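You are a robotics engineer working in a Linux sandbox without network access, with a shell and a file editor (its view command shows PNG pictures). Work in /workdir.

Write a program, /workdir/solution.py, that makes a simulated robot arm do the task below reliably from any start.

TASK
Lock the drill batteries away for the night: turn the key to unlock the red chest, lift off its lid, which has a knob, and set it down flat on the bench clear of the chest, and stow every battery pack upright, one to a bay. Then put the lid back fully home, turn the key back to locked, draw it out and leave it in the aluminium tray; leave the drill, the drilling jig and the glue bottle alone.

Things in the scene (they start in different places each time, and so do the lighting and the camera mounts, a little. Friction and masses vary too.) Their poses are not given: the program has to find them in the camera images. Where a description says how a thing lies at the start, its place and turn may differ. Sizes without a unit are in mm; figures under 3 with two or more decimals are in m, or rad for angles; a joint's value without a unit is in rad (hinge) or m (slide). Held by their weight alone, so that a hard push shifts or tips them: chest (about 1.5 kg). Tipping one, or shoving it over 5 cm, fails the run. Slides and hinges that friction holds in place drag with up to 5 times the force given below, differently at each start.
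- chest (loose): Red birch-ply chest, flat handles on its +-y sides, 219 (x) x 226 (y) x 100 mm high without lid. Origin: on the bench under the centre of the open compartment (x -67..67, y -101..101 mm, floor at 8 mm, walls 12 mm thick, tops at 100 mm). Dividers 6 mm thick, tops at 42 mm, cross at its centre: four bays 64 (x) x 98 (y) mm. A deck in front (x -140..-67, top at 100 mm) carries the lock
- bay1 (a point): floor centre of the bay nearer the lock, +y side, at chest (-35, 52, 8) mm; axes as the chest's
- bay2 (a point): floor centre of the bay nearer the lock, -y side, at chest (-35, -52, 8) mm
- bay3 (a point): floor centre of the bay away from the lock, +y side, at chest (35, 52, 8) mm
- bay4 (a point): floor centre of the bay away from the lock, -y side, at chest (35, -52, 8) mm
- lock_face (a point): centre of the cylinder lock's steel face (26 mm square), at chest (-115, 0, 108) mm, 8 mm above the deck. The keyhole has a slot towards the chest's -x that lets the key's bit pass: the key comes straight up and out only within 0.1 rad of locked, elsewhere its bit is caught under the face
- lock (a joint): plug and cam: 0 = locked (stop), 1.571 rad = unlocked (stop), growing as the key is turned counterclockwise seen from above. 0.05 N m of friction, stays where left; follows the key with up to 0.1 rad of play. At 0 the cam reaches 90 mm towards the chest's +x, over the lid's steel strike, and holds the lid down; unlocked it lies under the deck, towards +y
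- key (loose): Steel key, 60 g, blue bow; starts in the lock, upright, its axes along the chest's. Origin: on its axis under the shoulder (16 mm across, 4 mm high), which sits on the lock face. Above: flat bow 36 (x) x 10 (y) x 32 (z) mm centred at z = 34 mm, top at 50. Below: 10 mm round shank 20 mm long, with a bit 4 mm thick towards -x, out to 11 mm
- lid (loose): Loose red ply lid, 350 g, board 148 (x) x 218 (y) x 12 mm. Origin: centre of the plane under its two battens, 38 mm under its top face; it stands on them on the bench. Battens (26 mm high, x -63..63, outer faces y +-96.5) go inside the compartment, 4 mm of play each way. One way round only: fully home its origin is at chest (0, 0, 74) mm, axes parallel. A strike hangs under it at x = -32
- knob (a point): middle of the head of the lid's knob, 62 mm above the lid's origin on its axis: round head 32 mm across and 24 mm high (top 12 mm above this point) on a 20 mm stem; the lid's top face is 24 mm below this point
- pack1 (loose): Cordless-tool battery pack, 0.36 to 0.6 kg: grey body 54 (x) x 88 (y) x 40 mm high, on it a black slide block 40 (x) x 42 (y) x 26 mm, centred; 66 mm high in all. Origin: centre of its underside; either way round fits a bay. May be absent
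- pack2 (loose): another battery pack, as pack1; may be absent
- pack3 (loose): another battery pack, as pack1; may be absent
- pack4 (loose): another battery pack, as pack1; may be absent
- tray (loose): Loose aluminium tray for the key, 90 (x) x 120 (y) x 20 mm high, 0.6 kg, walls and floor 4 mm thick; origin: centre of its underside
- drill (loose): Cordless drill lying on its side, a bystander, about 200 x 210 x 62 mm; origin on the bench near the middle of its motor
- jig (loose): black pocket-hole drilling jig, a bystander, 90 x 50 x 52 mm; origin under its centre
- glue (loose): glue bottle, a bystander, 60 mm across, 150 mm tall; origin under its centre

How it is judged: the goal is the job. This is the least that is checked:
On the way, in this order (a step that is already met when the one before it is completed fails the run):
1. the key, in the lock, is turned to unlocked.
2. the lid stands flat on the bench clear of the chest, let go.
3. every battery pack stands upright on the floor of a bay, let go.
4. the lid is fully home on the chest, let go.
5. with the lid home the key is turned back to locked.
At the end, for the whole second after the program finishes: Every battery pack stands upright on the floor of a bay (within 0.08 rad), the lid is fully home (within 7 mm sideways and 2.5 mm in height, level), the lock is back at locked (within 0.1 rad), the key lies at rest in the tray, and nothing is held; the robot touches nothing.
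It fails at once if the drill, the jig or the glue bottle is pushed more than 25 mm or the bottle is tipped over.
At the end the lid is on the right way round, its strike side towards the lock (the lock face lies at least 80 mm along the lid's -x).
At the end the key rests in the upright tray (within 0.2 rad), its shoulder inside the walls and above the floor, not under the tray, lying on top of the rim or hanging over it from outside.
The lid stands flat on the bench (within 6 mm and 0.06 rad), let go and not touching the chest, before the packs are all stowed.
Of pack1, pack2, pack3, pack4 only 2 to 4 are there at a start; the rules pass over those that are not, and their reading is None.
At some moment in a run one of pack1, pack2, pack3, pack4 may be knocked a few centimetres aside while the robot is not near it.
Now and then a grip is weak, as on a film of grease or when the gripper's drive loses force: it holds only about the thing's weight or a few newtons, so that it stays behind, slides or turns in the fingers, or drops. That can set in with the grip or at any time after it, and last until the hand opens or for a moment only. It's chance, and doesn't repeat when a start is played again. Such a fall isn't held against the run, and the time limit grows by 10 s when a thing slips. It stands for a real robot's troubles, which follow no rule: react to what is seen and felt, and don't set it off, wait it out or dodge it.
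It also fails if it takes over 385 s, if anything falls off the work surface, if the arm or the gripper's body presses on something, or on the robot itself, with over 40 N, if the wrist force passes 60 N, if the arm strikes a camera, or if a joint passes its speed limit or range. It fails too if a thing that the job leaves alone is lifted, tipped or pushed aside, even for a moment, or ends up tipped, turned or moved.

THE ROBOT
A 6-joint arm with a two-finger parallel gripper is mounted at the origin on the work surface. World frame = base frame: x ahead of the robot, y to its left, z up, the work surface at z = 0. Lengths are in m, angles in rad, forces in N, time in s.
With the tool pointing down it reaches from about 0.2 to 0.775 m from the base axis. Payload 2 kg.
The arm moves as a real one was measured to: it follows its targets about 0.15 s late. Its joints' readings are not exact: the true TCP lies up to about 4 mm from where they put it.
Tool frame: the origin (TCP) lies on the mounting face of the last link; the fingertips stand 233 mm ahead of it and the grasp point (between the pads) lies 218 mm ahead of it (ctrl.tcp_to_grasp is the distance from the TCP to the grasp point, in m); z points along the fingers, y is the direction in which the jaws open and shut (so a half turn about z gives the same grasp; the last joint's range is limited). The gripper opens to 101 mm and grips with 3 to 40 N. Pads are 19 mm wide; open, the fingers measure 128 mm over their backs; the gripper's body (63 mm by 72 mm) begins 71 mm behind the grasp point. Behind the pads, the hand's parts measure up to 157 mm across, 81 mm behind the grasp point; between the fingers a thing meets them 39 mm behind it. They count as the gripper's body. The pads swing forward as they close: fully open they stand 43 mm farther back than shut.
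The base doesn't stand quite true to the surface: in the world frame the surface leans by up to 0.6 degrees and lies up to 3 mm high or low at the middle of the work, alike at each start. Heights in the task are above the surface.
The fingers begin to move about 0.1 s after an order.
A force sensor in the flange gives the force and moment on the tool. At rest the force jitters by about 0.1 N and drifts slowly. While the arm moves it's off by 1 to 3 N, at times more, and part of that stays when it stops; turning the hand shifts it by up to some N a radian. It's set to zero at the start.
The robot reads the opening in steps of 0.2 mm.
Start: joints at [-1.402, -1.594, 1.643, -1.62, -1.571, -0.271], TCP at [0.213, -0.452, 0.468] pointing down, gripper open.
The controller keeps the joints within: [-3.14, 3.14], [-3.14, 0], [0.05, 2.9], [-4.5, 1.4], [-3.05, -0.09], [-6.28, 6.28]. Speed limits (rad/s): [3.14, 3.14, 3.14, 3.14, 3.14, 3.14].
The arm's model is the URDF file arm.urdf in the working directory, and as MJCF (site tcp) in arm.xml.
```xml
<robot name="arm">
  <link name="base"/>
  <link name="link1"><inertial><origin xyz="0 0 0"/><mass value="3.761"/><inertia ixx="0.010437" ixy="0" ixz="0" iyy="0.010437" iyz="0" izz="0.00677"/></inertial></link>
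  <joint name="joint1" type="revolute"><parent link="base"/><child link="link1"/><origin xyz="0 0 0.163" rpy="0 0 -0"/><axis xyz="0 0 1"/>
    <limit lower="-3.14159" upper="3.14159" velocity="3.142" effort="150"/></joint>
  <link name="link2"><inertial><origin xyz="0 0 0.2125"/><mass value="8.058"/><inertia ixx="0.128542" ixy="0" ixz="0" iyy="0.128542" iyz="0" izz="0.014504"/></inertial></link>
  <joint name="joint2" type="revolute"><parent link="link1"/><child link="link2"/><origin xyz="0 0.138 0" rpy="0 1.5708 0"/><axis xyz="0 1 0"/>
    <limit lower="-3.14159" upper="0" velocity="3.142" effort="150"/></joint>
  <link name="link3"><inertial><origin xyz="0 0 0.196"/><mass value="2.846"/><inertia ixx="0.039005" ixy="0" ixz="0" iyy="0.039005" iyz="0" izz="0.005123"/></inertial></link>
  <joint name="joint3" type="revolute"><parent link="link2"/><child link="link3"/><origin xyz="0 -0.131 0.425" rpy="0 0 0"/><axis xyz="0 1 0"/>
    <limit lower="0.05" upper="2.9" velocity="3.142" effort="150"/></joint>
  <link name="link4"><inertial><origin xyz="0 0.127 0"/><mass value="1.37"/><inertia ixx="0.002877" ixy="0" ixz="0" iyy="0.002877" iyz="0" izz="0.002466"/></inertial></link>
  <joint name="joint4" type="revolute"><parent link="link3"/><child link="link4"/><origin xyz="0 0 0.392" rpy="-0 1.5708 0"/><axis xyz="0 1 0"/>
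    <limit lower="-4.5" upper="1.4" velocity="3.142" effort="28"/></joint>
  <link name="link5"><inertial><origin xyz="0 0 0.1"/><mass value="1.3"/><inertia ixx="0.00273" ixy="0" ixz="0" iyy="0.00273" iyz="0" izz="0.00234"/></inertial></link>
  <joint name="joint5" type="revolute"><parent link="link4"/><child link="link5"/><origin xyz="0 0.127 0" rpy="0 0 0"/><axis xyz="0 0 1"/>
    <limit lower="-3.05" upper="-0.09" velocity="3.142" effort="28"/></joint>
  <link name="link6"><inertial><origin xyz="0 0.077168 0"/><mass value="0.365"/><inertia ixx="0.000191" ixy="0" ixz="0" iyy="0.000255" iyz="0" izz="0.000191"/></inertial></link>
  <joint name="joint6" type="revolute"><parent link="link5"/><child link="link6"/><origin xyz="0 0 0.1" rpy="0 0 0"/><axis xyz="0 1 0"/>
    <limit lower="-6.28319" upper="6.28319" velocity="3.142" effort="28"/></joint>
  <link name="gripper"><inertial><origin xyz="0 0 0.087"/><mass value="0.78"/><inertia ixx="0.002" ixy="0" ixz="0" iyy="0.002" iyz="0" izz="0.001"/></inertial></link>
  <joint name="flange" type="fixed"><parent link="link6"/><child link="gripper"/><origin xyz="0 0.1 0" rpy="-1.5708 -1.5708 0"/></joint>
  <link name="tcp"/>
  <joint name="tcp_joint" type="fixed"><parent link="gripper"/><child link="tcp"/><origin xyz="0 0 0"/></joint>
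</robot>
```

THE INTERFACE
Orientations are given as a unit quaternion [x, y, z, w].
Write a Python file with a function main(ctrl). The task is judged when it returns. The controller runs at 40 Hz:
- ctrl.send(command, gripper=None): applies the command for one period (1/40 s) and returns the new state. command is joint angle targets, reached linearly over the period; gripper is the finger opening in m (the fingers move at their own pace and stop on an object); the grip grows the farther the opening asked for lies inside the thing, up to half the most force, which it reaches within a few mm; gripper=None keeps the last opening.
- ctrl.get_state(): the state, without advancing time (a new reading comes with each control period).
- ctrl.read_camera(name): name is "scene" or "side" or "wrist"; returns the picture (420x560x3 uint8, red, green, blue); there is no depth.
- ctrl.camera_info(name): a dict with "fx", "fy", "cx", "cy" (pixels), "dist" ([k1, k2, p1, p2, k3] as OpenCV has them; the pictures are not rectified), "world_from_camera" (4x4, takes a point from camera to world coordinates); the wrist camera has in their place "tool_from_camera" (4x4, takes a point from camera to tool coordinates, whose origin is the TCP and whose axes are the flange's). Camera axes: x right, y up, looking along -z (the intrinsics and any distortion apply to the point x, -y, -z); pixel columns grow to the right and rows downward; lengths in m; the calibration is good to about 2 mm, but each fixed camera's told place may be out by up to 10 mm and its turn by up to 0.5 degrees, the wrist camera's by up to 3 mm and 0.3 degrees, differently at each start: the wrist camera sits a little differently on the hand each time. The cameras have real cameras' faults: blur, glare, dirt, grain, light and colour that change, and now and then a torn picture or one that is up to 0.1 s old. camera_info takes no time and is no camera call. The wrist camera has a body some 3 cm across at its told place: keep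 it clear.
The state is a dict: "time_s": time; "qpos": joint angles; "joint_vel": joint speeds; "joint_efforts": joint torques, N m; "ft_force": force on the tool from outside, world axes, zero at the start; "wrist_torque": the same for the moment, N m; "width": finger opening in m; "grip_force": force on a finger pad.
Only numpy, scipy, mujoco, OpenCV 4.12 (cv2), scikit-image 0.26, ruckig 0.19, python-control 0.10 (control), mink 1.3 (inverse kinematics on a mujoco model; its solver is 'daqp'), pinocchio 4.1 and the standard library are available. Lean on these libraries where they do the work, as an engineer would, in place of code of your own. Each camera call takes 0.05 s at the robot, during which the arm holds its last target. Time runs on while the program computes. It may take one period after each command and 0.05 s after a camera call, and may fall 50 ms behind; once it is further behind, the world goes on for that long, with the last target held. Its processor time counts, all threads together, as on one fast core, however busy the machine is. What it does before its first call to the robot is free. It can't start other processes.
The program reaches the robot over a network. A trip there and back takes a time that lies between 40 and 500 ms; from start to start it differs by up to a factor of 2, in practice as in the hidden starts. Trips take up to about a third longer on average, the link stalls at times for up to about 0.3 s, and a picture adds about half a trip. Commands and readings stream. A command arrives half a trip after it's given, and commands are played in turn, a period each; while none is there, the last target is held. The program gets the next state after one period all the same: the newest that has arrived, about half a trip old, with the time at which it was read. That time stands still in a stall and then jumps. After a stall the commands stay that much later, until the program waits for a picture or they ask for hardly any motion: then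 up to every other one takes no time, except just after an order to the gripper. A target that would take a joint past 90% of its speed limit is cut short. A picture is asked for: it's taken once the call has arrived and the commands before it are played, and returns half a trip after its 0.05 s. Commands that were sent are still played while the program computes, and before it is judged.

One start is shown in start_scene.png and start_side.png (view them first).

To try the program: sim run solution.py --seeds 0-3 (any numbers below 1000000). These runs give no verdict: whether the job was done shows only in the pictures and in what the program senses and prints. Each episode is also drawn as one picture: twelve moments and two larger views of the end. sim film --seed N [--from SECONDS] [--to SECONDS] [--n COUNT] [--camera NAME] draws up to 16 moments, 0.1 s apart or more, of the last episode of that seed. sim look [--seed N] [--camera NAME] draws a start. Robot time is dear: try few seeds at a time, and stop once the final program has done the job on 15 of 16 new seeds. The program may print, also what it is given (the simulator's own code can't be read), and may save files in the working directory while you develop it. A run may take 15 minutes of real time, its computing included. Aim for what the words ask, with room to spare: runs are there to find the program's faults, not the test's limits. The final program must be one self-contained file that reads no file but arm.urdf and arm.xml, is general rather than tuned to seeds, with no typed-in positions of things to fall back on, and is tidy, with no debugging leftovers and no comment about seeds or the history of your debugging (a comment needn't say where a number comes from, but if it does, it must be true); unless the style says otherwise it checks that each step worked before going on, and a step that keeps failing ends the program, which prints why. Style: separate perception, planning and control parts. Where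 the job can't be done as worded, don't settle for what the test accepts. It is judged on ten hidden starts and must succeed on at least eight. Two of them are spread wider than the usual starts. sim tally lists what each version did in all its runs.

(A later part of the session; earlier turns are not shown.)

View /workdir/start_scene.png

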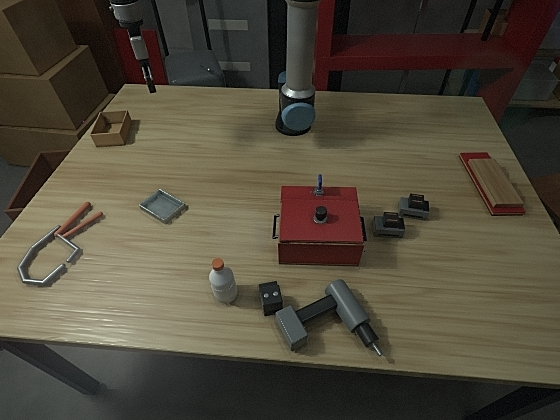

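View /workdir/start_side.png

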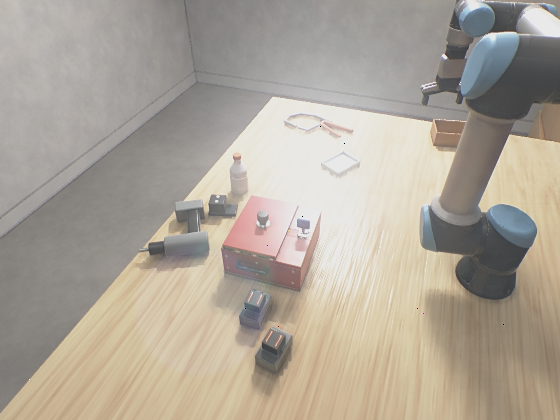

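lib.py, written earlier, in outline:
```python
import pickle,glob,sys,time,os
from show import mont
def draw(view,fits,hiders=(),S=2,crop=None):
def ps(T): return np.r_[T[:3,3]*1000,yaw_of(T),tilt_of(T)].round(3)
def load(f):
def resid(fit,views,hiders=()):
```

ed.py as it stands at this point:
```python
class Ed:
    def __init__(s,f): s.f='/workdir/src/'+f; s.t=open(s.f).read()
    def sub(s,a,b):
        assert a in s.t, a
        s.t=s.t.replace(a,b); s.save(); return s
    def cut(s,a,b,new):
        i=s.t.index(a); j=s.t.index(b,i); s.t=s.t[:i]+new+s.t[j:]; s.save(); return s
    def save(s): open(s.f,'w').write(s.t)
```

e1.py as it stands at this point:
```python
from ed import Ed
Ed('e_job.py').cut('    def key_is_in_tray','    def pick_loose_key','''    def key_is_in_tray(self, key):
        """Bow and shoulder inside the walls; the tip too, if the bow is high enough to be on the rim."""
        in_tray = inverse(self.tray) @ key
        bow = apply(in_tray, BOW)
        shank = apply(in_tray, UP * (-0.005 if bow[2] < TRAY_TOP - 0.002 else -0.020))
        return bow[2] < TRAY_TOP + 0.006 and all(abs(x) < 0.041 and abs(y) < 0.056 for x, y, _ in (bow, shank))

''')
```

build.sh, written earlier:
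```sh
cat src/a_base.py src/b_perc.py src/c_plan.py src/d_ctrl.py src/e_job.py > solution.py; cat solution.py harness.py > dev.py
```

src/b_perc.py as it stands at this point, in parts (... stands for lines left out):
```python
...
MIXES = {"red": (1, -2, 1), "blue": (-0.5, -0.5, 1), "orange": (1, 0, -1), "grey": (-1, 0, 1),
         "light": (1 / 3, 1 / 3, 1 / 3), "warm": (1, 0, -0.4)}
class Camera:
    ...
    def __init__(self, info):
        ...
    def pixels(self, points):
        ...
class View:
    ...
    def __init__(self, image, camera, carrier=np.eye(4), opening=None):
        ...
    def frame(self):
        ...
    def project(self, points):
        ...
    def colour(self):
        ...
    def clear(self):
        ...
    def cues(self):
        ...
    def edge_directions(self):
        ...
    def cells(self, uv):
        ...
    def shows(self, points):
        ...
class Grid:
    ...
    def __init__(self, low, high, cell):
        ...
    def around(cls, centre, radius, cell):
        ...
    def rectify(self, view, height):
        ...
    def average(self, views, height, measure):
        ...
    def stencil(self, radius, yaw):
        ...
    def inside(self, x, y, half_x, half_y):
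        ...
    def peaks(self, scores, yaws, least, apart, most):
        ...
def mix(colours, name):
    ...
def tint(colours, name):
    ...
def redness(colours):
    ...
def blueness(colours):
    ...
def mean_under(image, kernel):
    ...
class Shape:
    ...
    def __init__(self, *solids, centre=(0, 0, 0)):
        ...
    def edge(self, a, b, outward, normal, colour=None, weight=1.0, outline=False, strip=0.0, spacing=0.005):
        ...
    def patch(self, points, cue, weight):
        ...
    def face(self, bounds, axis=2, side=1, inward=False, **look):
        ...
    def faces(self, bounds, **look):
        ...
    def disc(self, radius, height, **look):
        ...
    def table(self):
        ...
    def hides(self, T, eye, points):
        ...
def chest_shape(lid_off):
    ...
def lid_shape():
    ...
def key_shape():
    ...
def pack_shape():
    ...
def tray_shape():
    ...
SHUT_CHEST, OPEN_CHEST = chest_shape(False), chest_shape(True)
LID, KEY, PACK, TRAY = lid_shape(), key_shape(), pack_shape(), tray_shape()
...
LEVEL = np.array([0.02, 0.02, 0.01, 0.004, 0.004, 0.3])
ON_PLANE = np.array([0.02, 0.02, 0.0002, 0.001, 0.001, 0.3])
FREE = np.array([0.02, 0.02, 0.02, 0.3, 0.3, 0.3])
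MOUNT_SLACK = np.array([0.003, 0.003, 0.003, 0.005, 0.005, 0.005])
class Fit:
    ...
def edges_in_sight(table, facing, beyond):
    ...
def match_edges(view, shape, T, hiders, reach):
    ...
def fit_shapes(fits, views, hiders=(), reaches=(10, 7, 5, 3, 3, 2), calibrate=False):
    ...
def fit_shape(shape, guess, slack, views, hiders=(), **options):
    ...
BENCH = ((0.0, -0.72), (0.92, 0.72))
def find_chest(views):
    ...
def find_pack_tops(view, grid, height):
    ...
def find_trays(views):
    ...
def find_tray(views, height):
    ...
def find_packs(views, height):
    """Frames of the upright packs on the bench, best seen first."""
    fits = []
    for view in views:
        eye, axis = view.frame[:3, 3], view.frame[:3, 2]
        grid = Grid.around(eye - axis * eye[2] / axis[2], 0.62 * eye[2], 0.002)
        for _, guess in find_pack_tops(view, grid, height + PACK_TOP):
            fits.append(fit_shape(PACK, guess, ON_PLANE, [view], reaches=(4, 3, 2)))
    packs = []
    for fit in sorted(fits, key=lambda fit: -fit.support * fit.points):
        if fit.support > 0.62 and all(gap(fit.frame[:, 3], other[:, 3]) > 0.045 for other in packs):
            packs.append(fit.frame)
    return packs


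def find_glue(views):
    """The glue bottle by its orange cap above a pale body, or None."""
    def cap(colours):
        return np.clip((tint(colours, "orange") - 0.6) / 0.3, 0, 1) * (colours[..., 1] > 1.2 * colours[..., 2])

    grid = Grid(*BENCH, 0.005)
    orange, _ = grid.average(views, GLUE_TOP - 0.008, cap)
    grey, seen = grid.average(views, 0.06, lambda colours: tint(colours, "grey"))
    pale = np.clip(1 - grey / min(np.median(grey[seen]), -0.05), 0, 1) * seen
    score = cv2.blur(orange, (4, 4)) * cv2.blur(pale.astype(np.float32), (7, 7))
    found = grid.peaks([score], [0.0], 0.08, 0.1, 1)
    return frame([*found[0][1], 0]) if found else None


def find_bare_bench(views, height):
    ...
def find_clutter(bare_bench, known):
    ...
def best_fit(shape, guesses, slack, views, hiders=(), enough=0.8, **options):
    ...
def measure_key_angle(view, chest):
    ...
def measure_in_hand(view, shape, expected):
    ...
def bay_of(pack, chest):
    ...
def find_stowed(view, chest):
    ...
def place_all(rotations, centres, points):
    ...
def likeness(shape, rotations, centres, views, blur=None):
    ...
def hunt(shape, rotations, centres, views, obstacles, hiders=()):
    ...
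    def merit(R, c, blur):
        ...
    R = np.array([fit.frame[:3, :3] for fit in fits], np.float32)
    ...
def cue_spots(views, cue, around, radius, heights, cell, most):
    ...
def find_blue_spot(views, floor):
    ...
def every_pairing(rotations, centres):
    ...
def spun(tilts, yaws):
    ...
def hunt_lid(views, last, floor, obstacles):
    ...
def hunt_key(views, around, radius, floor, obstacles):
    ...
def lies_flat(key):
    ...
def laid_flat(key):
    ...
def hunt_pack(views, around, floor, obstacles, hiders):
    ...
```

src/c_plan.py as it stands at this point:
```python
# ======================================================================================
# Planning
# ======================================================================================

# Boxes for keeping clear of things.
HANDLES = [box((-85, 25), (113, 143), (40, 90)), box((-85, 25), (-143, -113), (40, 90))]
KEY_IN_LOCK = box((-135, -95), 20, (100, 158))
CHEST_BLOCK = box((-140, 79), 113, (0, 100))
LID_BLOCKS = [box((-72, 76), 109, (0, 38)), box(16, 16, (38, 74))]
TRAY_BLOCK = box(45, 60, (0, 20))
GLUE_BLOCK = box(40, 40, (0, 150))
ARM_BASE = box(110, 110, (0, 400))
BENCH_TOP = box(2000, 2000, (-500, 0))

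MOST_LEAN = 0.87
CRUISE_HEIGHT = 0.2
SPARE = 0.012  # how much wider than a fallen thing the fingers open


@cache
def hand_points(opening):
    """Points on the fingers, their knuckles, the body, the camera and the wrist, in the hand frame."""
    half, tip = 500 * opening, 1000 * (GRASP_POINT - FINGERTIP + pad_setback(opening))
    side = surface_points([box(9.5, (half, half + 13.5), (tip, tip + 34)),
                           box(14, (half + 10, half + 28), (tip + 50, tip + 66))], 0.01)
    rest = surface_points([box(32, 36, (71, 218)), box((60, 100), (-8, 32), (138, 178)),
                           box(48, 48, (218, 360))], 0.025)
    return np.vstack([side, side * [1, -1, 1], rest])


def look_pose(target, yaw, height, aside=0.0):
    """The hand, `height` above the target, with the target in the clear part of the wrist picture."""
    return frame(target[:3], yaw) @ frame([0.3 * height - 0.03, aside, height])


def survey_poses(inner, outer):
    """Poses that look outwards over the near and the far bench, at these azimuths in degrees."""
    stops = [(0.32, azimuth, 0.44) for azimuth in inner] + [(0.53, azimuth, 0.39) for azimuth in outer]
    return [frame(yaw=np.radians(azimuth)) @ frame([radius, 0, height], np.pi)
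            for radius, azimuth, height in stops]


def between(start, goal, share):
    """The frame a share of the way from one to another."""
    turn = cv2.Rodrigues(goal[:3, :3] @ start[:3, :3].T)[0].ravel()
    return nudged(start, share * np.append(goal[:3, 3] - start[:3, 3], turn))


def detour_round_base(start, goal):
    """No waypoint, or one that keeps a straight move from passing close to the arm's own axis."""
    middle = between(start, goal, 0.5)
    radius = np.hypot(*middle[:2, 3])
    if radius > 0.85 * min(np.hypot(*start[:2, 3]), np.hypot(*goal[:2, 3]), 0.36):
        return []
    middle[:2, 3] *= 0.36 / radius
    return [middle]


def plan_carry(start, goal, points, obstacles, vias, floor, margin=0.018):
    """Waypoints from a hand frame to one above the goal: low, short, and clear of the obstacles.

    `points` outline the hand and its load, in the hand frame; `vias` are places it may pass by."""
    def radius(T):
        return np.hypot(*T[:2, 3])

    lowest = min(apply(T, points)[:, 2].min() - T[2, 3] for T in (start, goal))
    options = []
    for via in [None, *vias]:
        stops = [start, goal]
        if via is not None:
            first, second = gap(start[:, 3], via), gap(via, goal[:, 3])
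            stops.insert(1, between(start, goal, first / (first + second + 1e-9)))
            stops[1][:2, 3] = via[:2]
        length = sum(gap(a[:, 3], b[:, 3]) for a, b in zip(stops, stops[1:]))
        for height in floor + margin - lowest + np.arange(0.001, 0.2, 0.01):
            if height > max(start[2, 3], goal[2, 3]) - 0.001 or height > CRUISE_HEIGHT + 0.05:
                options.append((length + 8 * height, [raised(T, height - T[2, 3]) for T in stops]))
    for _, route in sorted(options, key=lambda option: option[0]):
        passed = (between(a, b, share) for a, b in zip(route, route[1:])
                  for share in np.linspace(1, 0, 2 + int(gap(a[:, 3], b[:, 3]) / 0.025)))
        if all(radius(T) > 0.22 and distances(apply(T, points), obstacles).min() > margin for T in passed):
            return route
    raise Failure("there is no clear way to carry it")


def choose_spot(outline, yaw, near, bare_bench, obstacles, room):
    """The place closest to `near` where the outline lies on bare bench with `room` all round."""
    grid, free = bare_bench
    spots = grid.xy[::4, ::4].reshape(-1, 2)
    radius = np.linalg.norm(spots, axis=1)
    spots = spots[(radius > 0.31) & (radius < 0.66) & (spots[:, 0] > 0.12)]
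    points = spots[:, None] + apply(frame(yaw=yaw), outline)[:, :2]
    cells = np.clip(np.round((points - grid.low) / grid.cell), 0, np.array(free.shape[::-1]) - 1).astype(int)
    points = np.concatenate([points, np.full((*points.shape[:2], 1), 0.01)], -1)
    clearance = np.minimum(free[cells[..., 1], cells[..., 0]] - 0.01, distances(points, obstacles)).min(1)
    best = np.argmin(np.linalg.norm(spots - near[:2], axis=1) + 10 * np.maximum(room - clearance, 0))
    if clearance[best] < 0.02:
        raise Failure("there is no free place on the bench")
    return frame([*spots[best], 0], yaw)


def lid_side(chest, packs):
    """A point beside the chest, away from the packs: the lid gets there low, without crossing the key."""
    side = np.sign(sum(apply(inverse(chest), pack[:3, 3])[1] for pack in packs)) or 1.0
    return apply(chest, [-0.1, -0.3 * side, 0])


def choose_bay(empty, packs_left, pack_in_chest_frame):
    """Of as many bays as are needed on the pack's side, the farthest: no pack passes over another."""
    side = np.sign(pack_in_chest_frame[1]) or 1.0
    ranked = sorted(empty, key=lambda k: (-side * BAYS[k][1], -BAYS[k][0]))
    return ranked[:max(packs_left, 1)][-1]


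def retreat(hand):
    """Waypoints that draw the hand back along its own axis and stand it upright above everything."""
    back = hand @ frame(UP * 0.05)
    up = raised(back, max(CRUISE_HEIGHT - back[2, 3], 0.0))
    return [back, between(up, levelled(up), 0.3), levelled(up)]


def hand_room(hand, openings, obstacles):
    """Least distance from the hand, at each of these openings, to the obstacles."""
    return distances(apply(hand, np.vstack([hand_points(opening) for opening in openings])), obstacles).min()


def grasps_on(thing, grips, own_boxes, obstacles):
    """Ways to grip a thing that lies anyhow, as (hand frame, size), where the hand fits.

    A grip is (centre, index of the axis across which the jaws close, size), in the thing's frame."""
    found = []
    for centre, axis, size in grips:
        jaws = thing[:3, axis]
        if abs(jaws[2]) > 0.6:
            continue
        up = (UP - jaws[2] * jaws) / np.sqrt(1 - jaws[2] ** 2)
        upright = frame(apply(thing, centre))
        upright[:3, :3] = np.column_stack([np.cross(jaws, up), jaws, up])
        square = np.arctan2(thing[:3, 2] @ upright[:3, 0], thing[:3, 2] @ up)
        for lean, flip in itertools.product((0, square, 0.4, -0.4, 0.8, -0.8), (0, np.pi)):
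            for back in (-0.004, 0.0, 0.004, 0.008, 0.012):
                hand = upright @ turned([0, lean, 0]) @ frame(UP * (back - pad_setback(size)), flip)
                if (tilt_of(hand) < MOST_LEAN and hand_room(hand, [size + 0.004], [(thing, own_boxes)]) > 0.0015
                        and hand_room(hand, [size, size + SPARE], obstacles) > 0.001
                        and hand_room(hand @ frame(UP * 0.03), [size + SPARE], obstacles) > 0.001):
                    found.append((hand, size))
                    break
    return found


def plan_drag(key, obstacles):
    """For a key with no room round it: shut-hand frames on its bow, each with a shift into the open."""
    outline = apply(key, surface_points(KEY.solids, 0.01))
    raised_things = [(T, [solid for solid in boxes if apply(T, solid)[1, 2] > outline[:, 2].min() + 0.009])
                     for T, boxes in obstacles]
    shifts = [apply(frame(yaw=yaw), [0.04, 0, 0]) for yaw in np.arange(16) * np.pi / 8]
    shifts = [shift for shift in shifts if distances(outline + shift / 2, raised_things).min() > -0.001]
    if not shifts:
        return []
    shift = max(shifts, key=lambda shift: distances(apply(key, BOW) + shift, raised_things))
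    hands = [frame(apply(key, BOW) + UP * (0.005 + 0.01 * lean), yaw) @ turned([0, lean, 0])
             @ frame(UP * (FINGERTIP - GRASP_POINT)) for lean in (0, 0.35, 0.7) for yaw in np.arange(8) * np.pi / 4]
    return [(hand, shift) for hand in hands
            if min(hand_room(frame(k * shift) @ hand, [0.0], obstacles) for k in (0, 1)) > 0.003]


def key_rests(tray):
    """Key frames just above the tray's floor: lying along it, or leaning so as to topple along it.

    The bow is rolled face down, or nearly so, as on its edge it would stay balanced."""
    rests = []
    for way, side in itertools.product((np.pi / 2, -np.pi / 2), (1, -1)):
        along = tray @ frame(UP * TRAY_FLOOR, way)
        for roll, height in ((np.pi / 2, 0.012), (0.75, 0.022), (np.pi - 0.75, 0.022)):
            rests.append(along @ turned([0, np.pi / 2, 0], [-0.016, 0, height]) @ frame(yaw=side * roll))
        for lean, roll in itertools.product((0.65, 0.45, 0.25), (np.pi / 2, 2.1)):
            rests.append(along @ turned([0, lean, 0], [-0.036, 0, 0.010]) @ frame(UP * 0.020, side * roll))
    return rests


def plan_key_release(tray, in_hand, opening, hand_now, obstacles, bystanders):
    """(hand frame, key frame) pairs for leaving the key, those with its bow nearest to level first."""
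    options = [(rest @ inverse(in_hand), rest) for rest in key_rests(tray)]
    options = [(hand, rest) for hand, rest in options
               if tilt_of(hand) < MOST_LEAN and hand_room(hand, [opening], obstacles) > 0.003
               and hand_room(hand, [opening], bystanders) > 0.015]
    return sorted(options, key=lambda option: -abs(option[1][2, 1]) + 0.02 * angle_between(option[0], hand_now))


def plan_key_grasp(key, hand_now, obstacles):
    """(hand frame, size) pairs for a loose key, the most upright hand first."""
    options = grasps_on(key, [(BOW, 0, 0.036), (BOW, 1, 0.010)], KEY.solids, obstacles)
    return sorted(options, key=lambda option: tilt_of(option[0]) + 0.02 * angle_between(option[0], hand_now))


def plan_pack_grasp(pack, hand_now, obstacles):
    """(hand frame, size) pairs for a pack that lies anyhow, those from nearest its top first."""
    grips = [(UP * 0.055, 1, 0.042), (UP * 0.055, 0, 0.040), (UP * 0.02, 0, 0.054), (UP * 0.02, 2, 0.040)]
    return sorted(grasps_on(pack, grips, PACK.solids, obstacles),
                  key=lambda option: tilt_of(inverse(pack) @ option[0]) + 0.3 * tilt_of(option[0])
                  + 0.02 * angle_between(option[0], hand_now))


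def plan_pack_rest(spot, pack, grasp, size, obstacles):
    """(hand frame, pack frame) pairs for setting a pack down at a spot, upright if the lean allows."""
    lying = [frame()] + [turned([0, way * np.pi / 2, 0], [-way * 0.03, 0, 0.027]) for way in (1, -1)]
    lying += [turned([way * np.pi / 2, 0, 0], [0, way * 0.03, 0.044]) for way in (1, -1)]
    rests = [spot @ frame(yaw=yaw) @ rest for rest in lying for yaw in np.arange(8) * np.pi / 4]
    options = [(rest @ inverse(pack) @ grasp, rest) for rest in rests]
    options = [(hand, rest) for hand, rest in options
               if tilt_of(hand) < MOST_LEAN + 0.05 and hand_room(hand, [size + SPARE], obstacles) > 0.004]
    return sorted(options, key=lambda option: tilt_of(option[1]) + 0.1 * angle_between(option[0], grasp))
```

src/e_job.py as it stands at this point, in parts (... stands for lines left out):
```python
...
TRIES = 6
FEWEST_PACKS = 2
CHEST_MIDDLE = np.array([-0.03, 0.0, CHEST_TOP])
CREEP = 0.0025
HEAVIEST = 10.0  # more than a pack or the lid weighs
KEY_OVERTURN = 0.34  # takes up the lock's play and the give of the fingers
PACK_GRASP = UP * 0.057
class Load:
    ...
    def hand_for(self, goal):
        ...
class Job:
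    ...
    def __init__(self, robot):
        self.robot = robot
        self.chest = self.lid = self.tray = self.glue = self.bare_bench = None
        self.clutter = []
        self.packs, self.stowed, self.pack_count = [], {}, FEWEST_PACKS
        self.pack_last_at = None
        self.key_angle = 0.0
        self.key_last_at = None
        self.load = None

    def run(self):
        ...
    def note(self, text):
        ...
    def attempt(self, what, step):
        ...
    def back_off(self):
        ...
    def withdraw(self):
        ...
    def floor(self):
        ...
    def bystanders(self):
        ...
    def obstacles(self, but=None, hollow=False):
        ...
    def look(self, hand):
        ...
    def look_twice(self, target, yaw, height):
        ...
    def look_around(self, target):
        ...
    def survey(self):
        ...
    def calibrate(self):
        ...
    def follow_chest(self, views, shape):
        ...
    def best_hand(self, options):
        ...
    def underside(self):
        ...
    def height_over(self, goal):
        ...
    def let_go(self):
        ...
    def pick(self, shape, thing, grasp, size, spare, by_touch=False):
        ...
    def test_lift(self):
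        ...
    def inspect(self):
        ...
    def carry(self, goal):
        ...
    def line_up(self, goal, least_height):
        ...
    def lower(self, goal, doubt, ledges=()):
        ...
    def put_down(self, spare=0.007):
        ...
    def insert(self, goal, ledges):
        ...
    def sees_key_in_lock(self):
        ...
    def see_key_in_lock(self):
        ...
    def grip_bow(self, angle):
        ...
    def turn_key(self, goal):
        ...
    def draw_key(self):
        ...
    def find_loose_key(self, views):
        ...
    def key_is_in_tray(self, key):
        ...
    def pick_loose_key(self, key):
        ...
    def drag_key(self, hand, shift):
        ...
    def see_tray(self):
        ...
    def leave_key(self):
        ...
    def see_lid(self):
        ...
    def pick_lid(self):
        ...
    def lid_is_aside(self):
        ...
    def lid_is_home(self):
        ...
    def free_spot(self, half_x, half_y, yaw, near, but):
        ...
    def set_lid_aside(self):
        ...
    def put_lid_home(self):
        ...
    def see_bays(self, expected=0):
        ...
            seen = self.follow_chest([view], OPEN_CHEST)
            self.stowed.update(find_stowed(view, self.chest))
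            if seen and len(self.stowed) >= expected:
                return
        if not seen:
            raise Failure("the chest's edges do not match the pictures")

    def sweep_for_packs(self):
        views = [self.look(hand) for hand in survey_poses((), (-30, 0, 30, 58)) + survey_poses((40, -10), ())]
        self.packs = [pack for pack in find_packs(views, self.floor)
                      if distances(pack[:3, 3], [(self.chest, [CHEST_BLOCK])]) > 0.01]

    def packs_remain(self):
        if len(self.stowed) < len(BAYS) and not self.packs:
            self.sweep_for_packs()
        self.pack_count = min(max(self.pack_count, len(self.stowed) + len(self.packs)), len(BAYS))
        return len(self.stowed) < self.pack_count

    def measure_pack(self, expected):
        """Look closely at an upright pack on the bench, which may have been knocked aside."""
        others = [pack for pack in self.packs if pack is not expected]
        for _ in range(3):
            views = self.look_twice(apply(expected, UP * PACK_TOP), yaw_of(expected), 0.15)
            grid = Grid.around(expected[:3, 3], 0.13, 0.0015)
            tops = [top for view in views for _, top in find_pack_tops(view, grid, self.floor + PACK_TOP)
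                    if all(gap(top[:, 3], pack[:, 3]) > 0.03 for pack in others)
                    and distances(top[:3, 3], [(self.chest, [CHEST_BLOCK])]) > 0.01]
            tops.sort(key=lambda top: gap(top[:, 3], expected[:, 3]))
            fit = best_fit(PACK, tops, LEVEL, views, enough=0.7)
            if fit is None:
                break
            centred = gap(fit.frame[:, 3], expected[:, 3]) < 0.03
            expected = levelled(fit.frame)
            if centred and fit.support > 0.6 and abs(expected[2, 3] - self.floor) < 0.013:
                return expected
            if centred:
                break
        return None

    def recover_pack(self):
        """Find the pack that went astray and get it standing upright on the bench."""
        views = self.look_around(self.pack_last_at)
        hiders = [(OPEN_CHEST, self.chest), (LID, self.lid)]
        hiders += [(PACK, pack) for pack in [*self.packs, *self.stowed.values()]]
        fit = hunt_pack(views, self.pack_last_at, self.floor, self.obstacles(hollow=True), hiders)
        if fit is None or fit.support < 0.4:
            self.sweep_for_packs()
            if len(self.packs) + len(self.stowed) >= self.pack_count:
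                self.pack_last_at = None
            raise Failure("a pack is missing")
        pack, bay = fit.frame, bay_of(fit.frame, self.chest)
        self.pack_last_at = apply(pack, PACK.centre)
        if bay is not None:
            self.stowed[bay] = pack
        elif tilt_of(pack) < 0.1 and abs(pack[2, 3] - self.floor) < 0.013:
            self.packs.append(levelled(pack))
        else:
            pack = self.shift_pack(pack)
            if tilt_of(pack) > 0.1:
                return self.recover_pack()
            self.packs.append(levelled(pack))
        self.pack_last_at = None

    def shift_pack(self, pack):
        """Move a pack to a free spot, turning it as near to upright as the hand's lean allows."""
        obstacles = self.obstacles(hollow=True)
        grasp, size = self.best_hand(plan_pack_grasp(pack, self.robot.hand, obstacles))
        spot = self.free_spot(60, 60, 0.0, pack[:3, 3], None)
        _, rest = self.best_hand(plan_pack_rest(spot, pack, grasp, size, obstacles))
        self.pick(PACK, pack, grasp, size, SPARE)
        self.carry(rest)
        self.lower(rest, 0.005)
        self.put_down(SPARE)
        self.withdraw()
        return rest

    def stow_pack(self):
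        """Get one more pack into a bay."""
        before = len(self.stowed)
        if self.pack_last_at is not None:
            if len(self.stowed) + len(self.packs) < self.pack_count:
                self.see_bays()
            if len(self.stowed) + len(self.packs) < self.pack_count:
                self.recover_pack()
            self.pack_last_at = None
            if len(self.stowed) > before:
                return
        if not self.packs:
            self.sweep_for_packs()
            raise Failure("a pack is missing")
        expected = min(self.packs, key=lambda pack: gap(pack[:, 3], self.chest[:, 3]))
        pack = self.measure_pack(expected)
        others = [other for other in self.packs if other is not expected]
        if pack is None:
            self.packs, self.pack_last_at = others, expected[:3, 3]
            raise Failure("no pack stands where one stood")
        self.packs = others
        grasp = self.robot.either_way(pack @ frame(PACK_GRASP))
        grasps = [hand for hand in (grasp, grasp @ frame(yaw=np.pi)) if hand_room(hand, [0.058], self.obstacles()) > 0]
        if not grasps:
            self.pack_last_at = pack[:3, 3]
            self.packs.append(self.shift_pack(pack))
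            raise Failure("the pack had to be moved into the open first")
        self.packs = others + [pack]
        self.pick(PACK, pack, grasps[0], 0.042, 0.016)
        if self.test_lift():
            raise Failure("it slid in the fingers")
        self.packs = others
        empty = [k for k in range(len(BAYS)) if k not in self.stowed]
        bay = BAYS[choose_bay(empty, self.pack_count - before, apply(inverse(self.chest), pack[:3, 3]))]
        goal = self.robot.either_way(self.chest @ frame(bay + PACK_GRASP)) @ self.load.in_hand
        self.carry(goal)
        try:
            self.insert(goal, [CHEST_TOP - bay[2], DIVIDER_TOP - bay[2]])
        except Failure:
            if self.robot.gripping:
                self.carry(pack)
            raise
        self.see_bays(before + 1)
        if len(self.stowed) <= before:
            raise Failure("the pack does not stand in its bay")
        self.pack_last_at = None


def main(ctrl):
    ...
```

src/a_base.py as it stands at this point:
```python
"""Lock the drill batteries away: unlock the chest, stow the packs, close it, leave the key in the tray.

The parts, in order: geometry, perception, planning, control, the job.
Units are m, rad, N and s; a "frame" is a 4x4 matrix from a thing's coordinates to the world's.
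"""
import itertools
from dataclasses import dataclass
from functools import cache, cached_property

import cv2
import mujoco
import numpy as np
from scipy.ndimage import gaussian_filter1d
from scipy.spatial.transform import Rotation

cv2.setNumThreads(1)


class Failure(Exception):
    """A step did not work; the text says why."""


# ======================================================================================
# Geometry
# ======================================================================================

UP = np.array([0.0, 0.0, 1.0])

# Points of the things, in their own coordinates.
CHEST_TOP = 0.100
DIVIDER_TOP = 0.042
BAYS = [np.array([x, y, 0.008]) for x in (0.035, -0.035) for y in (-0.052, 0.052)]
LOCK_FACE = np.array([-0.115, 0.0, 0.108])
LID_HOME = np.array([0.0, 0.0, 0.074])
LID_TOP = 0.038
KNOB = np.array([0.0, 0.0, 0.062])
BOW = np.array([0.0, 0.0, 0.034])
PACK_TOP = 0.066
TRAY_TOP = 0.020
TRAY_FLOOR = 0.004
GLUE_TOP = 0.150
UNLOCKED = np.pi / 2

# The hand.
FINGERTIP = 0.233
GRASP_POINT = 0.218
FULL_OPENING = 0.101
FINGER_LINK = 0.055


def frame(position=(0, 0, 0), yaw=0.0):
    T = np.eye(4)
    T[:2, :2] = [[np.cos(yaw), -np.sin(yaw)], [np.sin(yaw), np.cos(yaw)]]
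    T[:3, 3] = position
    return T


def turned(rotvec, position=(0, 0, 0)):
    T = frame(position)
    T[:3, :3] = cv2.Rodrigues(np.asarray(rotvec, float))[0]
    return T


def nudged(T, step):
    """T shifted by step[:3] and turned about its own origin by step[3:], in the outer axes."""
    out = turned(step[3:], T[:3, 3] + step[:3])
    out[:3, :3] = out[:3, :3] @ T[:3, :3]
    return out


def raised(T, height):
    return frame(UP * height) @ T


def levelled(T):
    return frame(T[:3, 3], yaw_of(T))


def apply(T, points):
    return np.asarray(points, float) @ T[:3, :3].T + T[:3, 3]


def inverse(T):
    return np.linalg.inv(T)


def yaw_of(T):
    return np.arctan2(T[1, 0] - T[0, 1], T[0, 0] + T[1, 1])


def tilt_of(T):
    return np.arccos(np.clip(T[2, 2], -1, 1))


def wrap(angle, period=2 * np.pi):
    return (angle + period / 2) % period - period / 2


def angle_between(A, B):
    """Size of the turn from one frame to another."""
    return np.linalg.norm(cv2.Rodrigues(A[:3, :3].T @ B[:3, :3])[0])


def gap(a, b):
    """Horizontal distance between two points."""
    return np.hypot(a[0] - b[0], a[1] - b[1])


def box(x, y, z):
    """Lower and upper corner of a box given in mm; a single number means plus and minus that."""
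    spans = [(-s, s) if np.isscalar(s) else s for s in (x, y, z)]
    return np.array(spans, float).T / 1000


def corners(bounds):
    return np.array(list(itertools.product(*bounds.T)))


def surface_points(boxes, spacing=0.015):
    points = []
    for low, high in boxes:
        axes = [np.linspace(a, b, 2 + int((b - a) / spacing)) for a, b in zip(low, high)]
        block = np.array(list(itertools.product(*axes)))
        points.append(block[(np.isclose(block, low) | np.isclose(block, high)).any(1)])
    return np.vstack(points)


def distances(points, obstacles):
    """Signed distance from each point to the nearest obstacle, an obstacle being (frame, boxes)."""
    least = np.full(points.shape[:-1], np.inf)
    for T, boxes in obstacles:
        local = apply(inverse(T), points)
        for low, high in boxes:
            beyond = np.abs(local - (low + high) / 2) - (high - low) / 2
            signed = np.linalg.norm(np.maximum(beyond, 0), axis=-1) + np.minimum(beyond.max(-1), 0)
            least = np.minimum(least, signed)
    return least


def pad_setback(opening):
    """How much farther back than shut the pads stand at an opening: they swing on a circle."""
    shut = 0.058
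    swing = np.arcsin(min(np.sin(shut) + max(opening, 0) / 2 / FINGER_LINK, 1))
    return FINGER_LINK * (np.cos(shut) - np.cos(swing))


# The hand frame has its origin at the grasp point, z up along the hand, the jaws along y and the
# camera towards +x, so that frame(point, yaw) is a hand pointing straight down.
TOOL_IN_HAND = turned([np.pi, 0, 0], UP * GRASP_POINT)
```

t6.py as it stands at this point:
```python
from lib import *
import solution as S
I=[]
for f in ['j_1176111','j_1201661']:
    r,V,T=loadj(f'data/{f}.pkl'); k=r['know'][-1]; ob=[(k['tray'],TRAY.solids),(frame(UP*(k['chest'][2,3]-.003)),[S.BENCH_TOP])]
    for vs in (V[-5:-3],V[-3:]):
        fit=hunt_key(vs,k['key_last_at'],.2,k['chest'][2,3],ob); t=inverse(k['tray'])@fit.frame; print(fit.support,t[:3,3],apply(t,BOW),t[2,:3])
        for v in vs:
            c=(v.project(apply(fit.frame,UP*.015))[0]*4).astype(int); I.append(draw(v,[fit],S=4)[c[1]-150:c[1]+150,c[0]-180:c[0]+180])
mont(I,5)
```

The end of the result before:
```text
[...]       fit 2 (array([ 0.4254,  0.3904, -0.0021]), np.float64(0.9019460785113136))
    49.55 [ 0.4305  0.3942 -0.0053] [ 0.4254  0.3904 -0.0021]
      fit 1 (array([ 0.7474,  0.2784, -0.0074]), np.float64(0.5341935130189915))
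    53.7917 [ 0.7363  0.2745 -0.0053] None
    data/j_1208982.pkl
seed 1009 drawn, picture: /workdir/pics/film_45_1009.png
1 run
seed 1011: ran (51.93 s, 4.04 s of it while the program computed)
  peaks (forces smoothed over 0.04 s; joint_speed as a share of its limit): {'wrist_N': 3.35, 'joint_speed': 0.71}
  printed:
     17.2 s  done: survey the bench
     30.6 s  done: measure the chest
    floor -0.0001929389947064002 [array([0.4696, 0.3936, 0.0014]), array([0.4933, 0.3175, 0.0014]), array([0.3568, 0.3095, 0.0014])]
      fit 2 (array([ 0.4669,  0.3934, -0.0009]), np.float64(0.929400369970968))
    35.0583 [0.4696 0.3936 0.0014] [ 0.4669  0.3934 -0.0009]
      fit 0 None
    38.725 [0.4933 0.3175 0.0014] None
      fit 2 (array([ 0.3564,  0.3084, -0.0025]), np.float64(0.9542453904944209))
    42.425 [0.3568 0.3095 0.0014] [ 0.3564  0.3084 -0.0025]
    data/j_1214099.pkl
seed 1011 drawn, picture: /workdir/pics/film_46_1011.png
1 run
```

```bash
cd /workdir && cat > t7.py <<'E'
from lib import *
I=[]
for f in sorted(glob.glob('data/j_*.pkl')):
    r,V,T=loadj(f); h=r['know'][-1]['chest'][2,3]; rows=[]
    for iv,view in enumerate(V[2:9]):
        eye, axis = view.frame[:3, 3], view.frame[:3, 2]
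        grid = Grid.around(eye - axis * eye[2] / axis[2], 0.62 * eye[2], 0.002)
        for sc,g in find_pack_tops(view,grid,h+PACK_TOP):
            ft=fit_shape(PACK,g,ON_PLANE,[view],reaches=(4,3,2))
            colours=view.colour[view.cells(view.project(apply(ft.frame,[[x,y,PACK_TOP] for x in (-.012,.012,0) for y in np.linspace(-.01,.01,5)]))[0])].reshape(3,5,3).mean(1)
            rows.append((ft.frame[:2,3],f'v{iv}:{sc:.2f}/{ft.support:.2f}/{ft.points}/{tint(colours,"orange").round(2)}',ft,view))
    print(f); G=[]
    for x in rows:
        for g in G:
            if gap(g[0][0],x[0])<.025: g.append(x); break
        else: G.append([x])
    for g in G:
        if max(x[2].support for x in g)>.5: print('  ',g[0][0].round(3),*[x[1] for x in g])
        if len(g)==1 and g[0][2].support>.55:
            v,ft=g[0][3],g[0][2]; c=(v.project(apply(ft.frame,UP*.04))[0]*3); I.append(cv2.getRectSubPix(draw(v,[ft],S=3),(300,300),tuple(c)))
mont(I[:18],6)
E
python3 t7.py
```

View /workdir/m.png

```text
data/j_1176111.pkl
   [0.347 0.279] v1:0.87/0.93/157/[ 0.33  0.33 -0.01] v2:0.83/0.94/158/[0.22 0.19 0.05]
   [0.466 0.305] v1:0.82/0.90/157/[0.23 0.21 0.02] v3:0.81/0.96/157/[0.35 0.36 0.04] v4:0.87/0.87/166/[0.38 0.39 0.01]
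   [0.597 0.373] v4:0.82/0.93/157/[0.25 0.24 0.08]
data/j_1176642.pkl
   [0.459 0.501] v3:0.87/0.92/157/[ 0.16  0.17 -0.12]
   [0.568 0.422] v3:0.81/0.92/156/[ 0.21  0.19 -0.1 ] v4:0.83/0.89/166/[ 0.2   0.2  -0.15]
data/j_1184054.pkl
   [0.556 0.283] v2:0.92/0.95/135/[0.31 0.32 0.01] v3:0.88/0.88/158/[0.36 0.35 0.01] v4:0.89/0.96/157/[0.39 0.38 0.02]
   [0.365 0.33 ] v2:0.86/0.97/157/[0.32 0.31 0.02] v3:0.92/0.97/135/[0.38 0.37 0.01]
   [0.639 0.271] v3:0.95/0.93/158/[0.34 0.35 0.01] v4:0.91/0.94/157/[0.34 0.32 0.03]
   [0.468 0.514] v3:0.81/0.97/157/[0.33 0.34 0.04]
data/j_1188327.pkl
   [0.382 0.229] v1:0.84/0.94/166/[0.3  0.34 0.  ] v2:0.86/0.95/157/[0.31 0.33 0.04]
   [0.386 0.348] v2:0.84/0.92/157/[0.33 0.32 0.13] v3:0.83/0.92/166/[0.36 0.33 0.02]
   [0.627 0.273] v2:0.81/0.93/158/[ 0.26  0.25 -0.04] v3:0.83/0.89/157/[ 0.3   0.28 -0.05] v4:0.88/0.88/157/[ 0.32  0.3  -0.01]
   [0.557 0.371] v3:0.93/0.95/157/[ 0.31  0.33 -0.01] v4:0.93/0.91/144/[ 0.31  0.33 -0.04]
data/j_1192016.pkl
   [0.498 0.468] v3:0.90/0.94/157/[ 0.28  0.3  -0.01]
   [0.657 0.294] v3:0.82/0.87/157/[ 0.33  0.34 -0.  ] v4:0.72/0.89/157/[ 0.2   0.17 -0.01]
data/j_1201661.pkl
   [0.631 0.247] v3:0.92/0.90/158/[ 0.33  0.33 -0.02] v4:0.92/0.95/157/[0.3  0.31 0.01]
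   [0.557 0.458] v3:0.91/0.93/157/[0.26 0.23 0.03] v4:0.65/0.92/154/[0.11 0.18 0.01]
   [0.469 0.312] v3:0.81/0.90/157/[ 0.36  0.36 -0.01] v4:0.89/0.94/166/[ 0.37  0.37 -0.01]
data/j_1202431.pkl
   [0.449 0.465] v2:0.91/0.97/156/[ 0.24  0.26 -0.01] v3:0.95/0.96/157/[ 0.18  0.2  -0.02]
   [0.365 0.323] v2:0.84/0.95/158/[ 0.27  0.27 -0.03] v3:0.93/0.95/148/[0.35 0.34 0.01]
   [0.582 0.34 ] v3:0.89/0.90/157/[0.35 0.33 0.  ] v4:0.90/0.91/157/[0.2  0.22 0.  ]
data/j_1204170.pkl
   [0.498 0.27 ] v1:0.83/0.93/156/[ 0.29  0.28 -0.  ] v2:0.87/0.92/150/[ 0.3   0.29 -0.  ] v3:0.96/0.93/158/[ 0.36  0.34 -0.  ] v4:0.95/0.92/166/[ 0.36  0.34 -0.  ]
   [0.399 0.383] v2:0.88/0.98/158/[ 0.25  0.25 -0.01] v3:0.93/0.96/166/[ 0.29  0.29 -0.01] v4:0.55/0.42/156/[0.1  0.35 0.03]
data/j_1205408.pkl
   [0.47 0.32] v1:0.92/0.83/152/[ 0.3   0.29 -0.02] v3:0.95/0.93/158/[ 0.34  0.33 -0.02] v4:0.96/0.88/157/[ 0.35  0.35 -0.02]
   [0.59  0.328] v3:0.88/0.94/158/[ 0.33  0.33 -0.01] v4:0.91/0.93/157/[ 0.28  0.26 -0.03]
data/j_1208982.pkl
   [0.55  0.212] v1:0.87/0.91/149/[ 0.28  0.31 -0.02] v2:0.80/0.90/158/[ 0.3   0.27 -0.02] v3:0.79/0.86/158/[ 0.34  0.32 -0.02] v4:0.85/0.88/166/[ 0.33  0.31 -0.02]
   [0.461 0.174] v1:0.86/0.94/157/[ 0.34  0.32 -0.02]
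   [0.501 0.141] v2:0.86/0.95/150/[ 0.29  0.27 -0.02] v4:0.87/0.94/166/[ 0.36  0.33 -0.02]
   [0.428 0.392] v2:0.79/0.88/158/[ 0.28  0.26 -0.02] v3:0.91/0.95/158/[ 0.34  0.31 -0.02] v4:0.84/0.95/143/[ 0.33  0.32 -0.02]
   [0.546 0.394] v3:0.82/0.99/157/[ 0.31  0.29 -0.02] v4:0.85/0.90/157/[ 0.33  0.32 -0.02]
   [0.729 0.273] v4:0.60/0.63/156/[-0.01  0.27 -0.01]
data/j_1214099.pkl
   [0.493 0.317] v1:0.83/1.00/157/[0.42 0.43 0.13]
   [0.358 0.306] v1:0.76/0.98/130/[0.44 0.46 0.15] v2:0.83/0.95/157/[0.39 0.41 0.15] v3:0.84/0.99/125/[0.48 0.48 0.14]
   [0.469 0.394] v3:0.81/0.97/158/[0.37 0.4  0.19] v4:0.92/0.96/166/[0.47 0.48 0.14]
```

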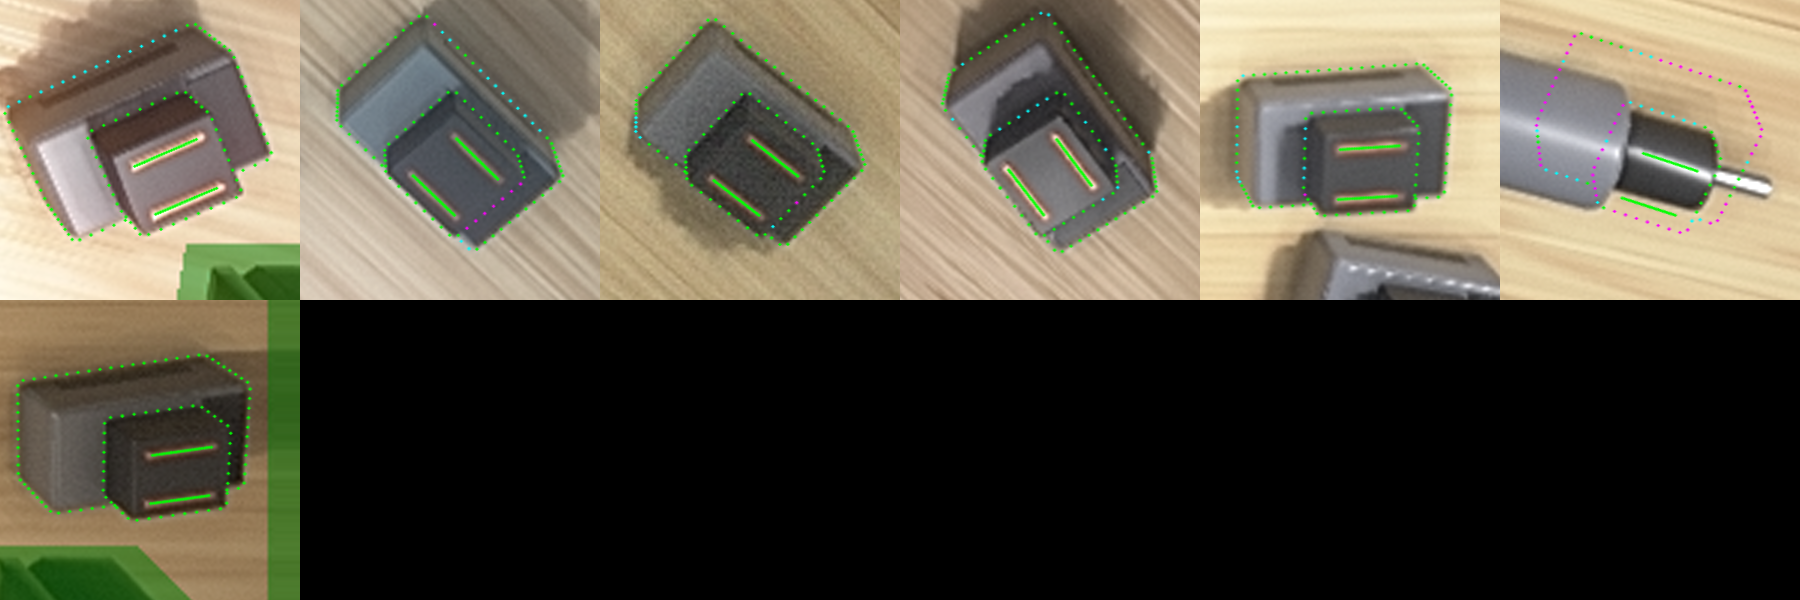

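```bash
cd /workdir && cat > e1.py <<'E'
from ed import Ed
Ed('b_perc.py').sub('if fit.support > 0.62 and all(','if fit.support > 0.73 and all(').sub('''def find_glue(views):''','''def find_packs_near(views, centre, radius, chest):
    """Frames of the upright packs on a patch of bench that close views show from more than one place."""
    grid, packs = Grid.around(centre, radius, 0.0015), []
    tops = [top for view in views for top in find_pack_tops(view, grid, chest[2, 3] + PACK_TOP)]
    for _, top in sorted(tops, key=lambda top: -top[0]):
        if outside_chest(top, chest) and all(gap(top[:, 3], pack[:, 3]) > 0.045 for pack in packs):
            fit = fit_shape(PACK, top, LEVEL, views, [(OPEN_CHEST, chest)])
            if fit.support > 0.65 and abs(fit.frame[2, 3] - chest[2, 3]) < 0.013:
                packs.append(levelled(fit.frame))
    return packs


def outside_chest(pack, chest):
    return distances(pack[:3, 3], [(chest, OPEN_CHEST.solids)]) > 0.015


def pack_in_view(pack, views):
    """Whether one of the views would show the whole top of a pack that stood there."""
    return any(view.shows(apply(pack, corners(box(24, 24, (66, 66))))).all() for view in views)


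def find_glue(views):''')
Ed('c_plan.py').sub('''                if (tilt_of(hand) < MOST_LEAN and hand_room(hand, [size + 0.004], [(thing, own_boxes)]) > 0.0015
''','''                if (tilt_of(hand) < MOST_LEAN
                        and hand_room(hand @ frame(UP * -0.004), [size + 0.004], [(thing, own_boxes)]) > 0.0015
''')
e=Ed('e_job.py')
e.sub('''        self.packs, self.stowed, self.pack_count = [], {}, FEWEST_PACKS
        self.pack_last_at = None
''','''        self.packs = []  # sightings on the bench; one that was knocked aside may have been seen twice
        self.false_sightings = []
        self.stowed = {}
        self.packs_taken = 0  # off the bench; any that is not among the stowed has gone astray
        self.pack_last_at = None
''')
e.cut('    def sweep_for_packs','    def shift_pack','''    def sweep_for_packs(self):
        views = [self.look(hand) for hand in survey_poses((), (-30, 0, 30, 58)) + survey_poses((40, -10), ())]
        self.packs = [pack for pack in find_packs(views, self.floor) if outside_chest(pack, self.chest)
                      and all(gap(pack[:, 3], place) > 0.02 for place in self.false_sightings)]

    def packs_remain(self):
        if len(self.stowed) < len(BAYS) and not self.packs:
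            self.sweep_for_packs()
        if len(self.stowed) < FEWEST_PACKS and not self.packs:
            raise Failure("a pack is missing")
        return len(self.stowed) < len(BAYS) and bool(self.packs)

    def measure_pack(self, expected):
        """Look closely where a pack was seen, renew the sightings there, and return the nearest or None."""
        for _ in range(3):
            views = self.look_twice(apply(expected, UP * PACK_TOP), yaw_of(expected), 0.15)
            found = find_packs_near(views, expected[:3, 3], 0.13, self.chest)
            self.packs = found + [pack for pack in self.packs if pack is not expected
                                  and not (gap(pack[:, 3], expected[:, 3]) < 0.1 and pack_in_view(pack, views))
                                  and all(gap(pack[:, 3], other[:, 3]) > 0.045 for other in found)]
            if found:
                pack = nearest(found, expected[:, 3])
                if gap(pack[:, 3], expected[:, 3]) < 0.03:
                    return pack
                expected = pack
        return None

    def take_pack(self, pack):
        self.packs = [other for other in self.packs if other is not pack]
        self.packs_taken = len(self.stowed) + 1

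    def return_pack(self, pack):
        self.packs.append(levelled(pack))
        self.packs_taken, self.pack_last_at = len(self.stowed), pack[:3, 3]

    def follow_knocked_packs(self, views):
        """Bring the sightings up to date, so that no other pack is taken for the one that went astray."""
        found = find_packs_near(views, self.pack_last_at, 0.2, self.chest)
        new = [pack for pack in found if all(gap(pack[:, 3], other[:, 3]) > 0.02 for other in self.packs)]
        for k, pack in enumerate(self.packs):
            gone = pack_in_view(pack, views) and all(gap(pack[:, 3], other[:, 3]) > 0.02 for other in found)
            if gone and any(gap(pack[:, 3], other[:, 3]) < 0.1 for other in new):
                self.packs[k] = nearest(new, pack[:, 3])

    def recover_pack(self):
        """Find the pack that went astray and, unless it fell into a bay, stand it on the bench."""
        views = self.look_around(self.pack_last_at)
        self.follow_knocked_packs(views)
        hiders = [(OPEN_CHEST, self.chest), (LID, self.lid)]
        hiders += [(PACK, pack) for pack in [*self.packs, *self.stowed.values()]]
        fit = hunt_pack(views, self.pack_last_at, self.floor, self.obstacles(hollow=True), hiders)
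        if fit is None or fit.support < 0.4:
            known = len(self.packs)
            self.sweep_for_packs()
            if len(self.packs) <= known:
                raise Failure("a pack is missing")
            self.packs_taken, self.pack_last_at = len(self.stowed), None
            return
        pack, bay = fit.frame, bay_of(fit.frame, self.chest)
        self.pack_last_at = apply(pack, PACK.centre)
        if bay is not None:
            self.stowed[bay] = pack
            return
        if tilt_of(pack) > 0.1 or abs(pack[2, 3] - self.floor) > 0.013:
            pack = self.shift_pack(pack)
        if tilt_of(pack) > 0.1:
            self.recover_pack()
        else:
            self.return_pack(pack)

''')
e.cut('    def stow_pack','\n\ndef main','''    def next_pack(self):
        """The pack that was last handled, or else the nearest to the chest; None if it was not real."""
        handled = self.pack_last_at is not None
        expected = nearest(self.packs, self.pack_last_at if handled else self.chest[:, 3])
        pack = self.measure_pack(expected)
        if handled and (pack is None or gap(pack[:, 3], self.pack_last_at) > 0.06):
            self.take_pack(expected)
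            raise Failure("the pack no longer stands where it stood")
        if pack is None:
            self.note("there is no pack where one seemed to be")
            self.false_sightings.append(expected[:3, 3])
        return pack

    def pick_pack(self, pack):
        self.pack_last_at = pack[:3, 3]
        grasp = self.robot.either_way(pack @ frame(PACK_GRASP))
        self.take_pack(pack)
        grasps = [hand for hand in (grasp, grasp @ frame(yaw=np.pi)) if hand_room(hand, [0.058], self.obstacles()) > 0]
        if not grasps:
            self.return_pack(self.shift_pack(pack))
            raise Failure("the pack had to be moved into the open first")
        try:
            self.pick(PACK, pack, grasps[0], 0.042, 0.016)
            if self.test_lift():
                raise Failure("it slid in the fingers")
        except Failure:
            self.return_pack(pack)
            raise

    def put_pack_in_bay(self, pack):
        empty = [k for k in range(len(BAYS)) if k not in self.stowed]
        bay = BAYS[choose_bay(empty, len(self.packs) + 1, apply(inverse(self.chest), pack[:3, 3]))]
        goal = self.robot.either_way(self.chest @ frame(bay + PACK_GRASP)) @ self.load.in_hand
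        self.carry(goal)
        try:
            self.insert(goal, [CHEST_TOP - bay[2], DIVIDER_TOP - bay[2]])
        except Failure:
            if self.robot.gripping:
                self.carry(pack)
                self.lower(pack, 0.005)
                self.put_down()
                self.return_pack(pack)
            raise
        self.see_bays(self.packs_taken)
        if len(self.stowed) < self.packs_taken:
            raise Failure("the pack does not stand in its bay")

    def stow_pack(self):
        """Get one more pack into a bay, beginning with any that an earlier try has left astray."""
        before = len(self.stowed)
        if len(self.stowed) < self.packs_taken:
            self.see_bays()
        if len(self.stowed) < self.packs_taken:
            self.recover_pack()
        if len(self.stowed) == before and (pack := self.next_pack()) is not None:
            self.pick_pack(pack)
            self.put_pack_in_bay(pack)
        self.pack_last_at = None
''')
Ed('a_base.py').sub('''def box(x, y, z):''','''def nearest(frames, point):
    return min(frames, key=lambda T: gap(T[:, 3], point))


def box(x, y, z):''')
E
python3 e1.py && sh build.sh && cat > t8.py <<'E'
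from lib import *
for f in ['j_1208982','j_1214099']:
    r,V,T=loadj(f'data/{f}.pkl'); k=r['know'][-1]
    for i,p in enumerate(k['packs']):
        vs=V[13+2*i:15+2*i]; t=time.process_time(); F=find_packs_near(vs,p[:3,3],.13,k['chest'])
        print(p[:2,3],[x[:3,3] for x in F],[bool(pack_in_view(q,vs)) for q in k['packs']],round(time.process_time()-t,2))
    t=time.process_time(); print([x[:3,3] for x in find_packs_near(V[-3:],p[:3,3],.2,k['chest'])],time.process_time()-t)
print([outside_chest(frame([x,y,0]),np.eye(4)) for x,y in [(.035,.052),(-.035,.052),(0,.141),(-.168,0),(.107,0),(-.1,0)]])
E
python3 t8.py
```

```text
[0.5047 0.1393] [array([ 0.4992,  0.1381, -0.0022]), array([0.5504, 0.2128, 0.0004])] [True, False, False, True, False, False] 0.41
[0.5604 0.2162] [array([ 0.4984,  0.1383, -0.0021]), array([ 0.5497,  0.2133, -0.0008])] [True, True, True, True, False, False] 0.25
[0.5519 0.3963] [array([ 0.544 ,  0.3927, -0.0002])] [False, False, True, False, True, False] 0.24
[0.4669 0.1747] [array([ 0.4995,  0.1379, -0.0019])] [True, False, False, True, True, False] 0.27
[0.4305 0.3942] [array([ 0.4254,  0.3904, -0.0021])] [False, False, False, False, True, False] 0.23
[0.7363 0.2745] [] [False, False, False, False, False, True] 0.24
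[] 1.0686856939999996
[0.4696 0.3936] [array([ 0.4669,  0.3934, -0.0009]), array([ 0.3547,  0.3083, -0.0032])] [True, True, True] 0.25
[0.4933 0.3175] [array([ 0.4672,  0.3934, -0.0013])] [True, True, False] 0.22
[0.3568 0.3095] [array([ 0.3564,  0.3084, -0.0025])] [False, False, True] 0.23
[array([0.4688, 0.3933, 0.0013]), array([ 0.3576,  0.3088, -0.0008])] 1.0492502829999992
[np.False_, np.False_, np.True_, np.True_, np.True_, np.False_]
```

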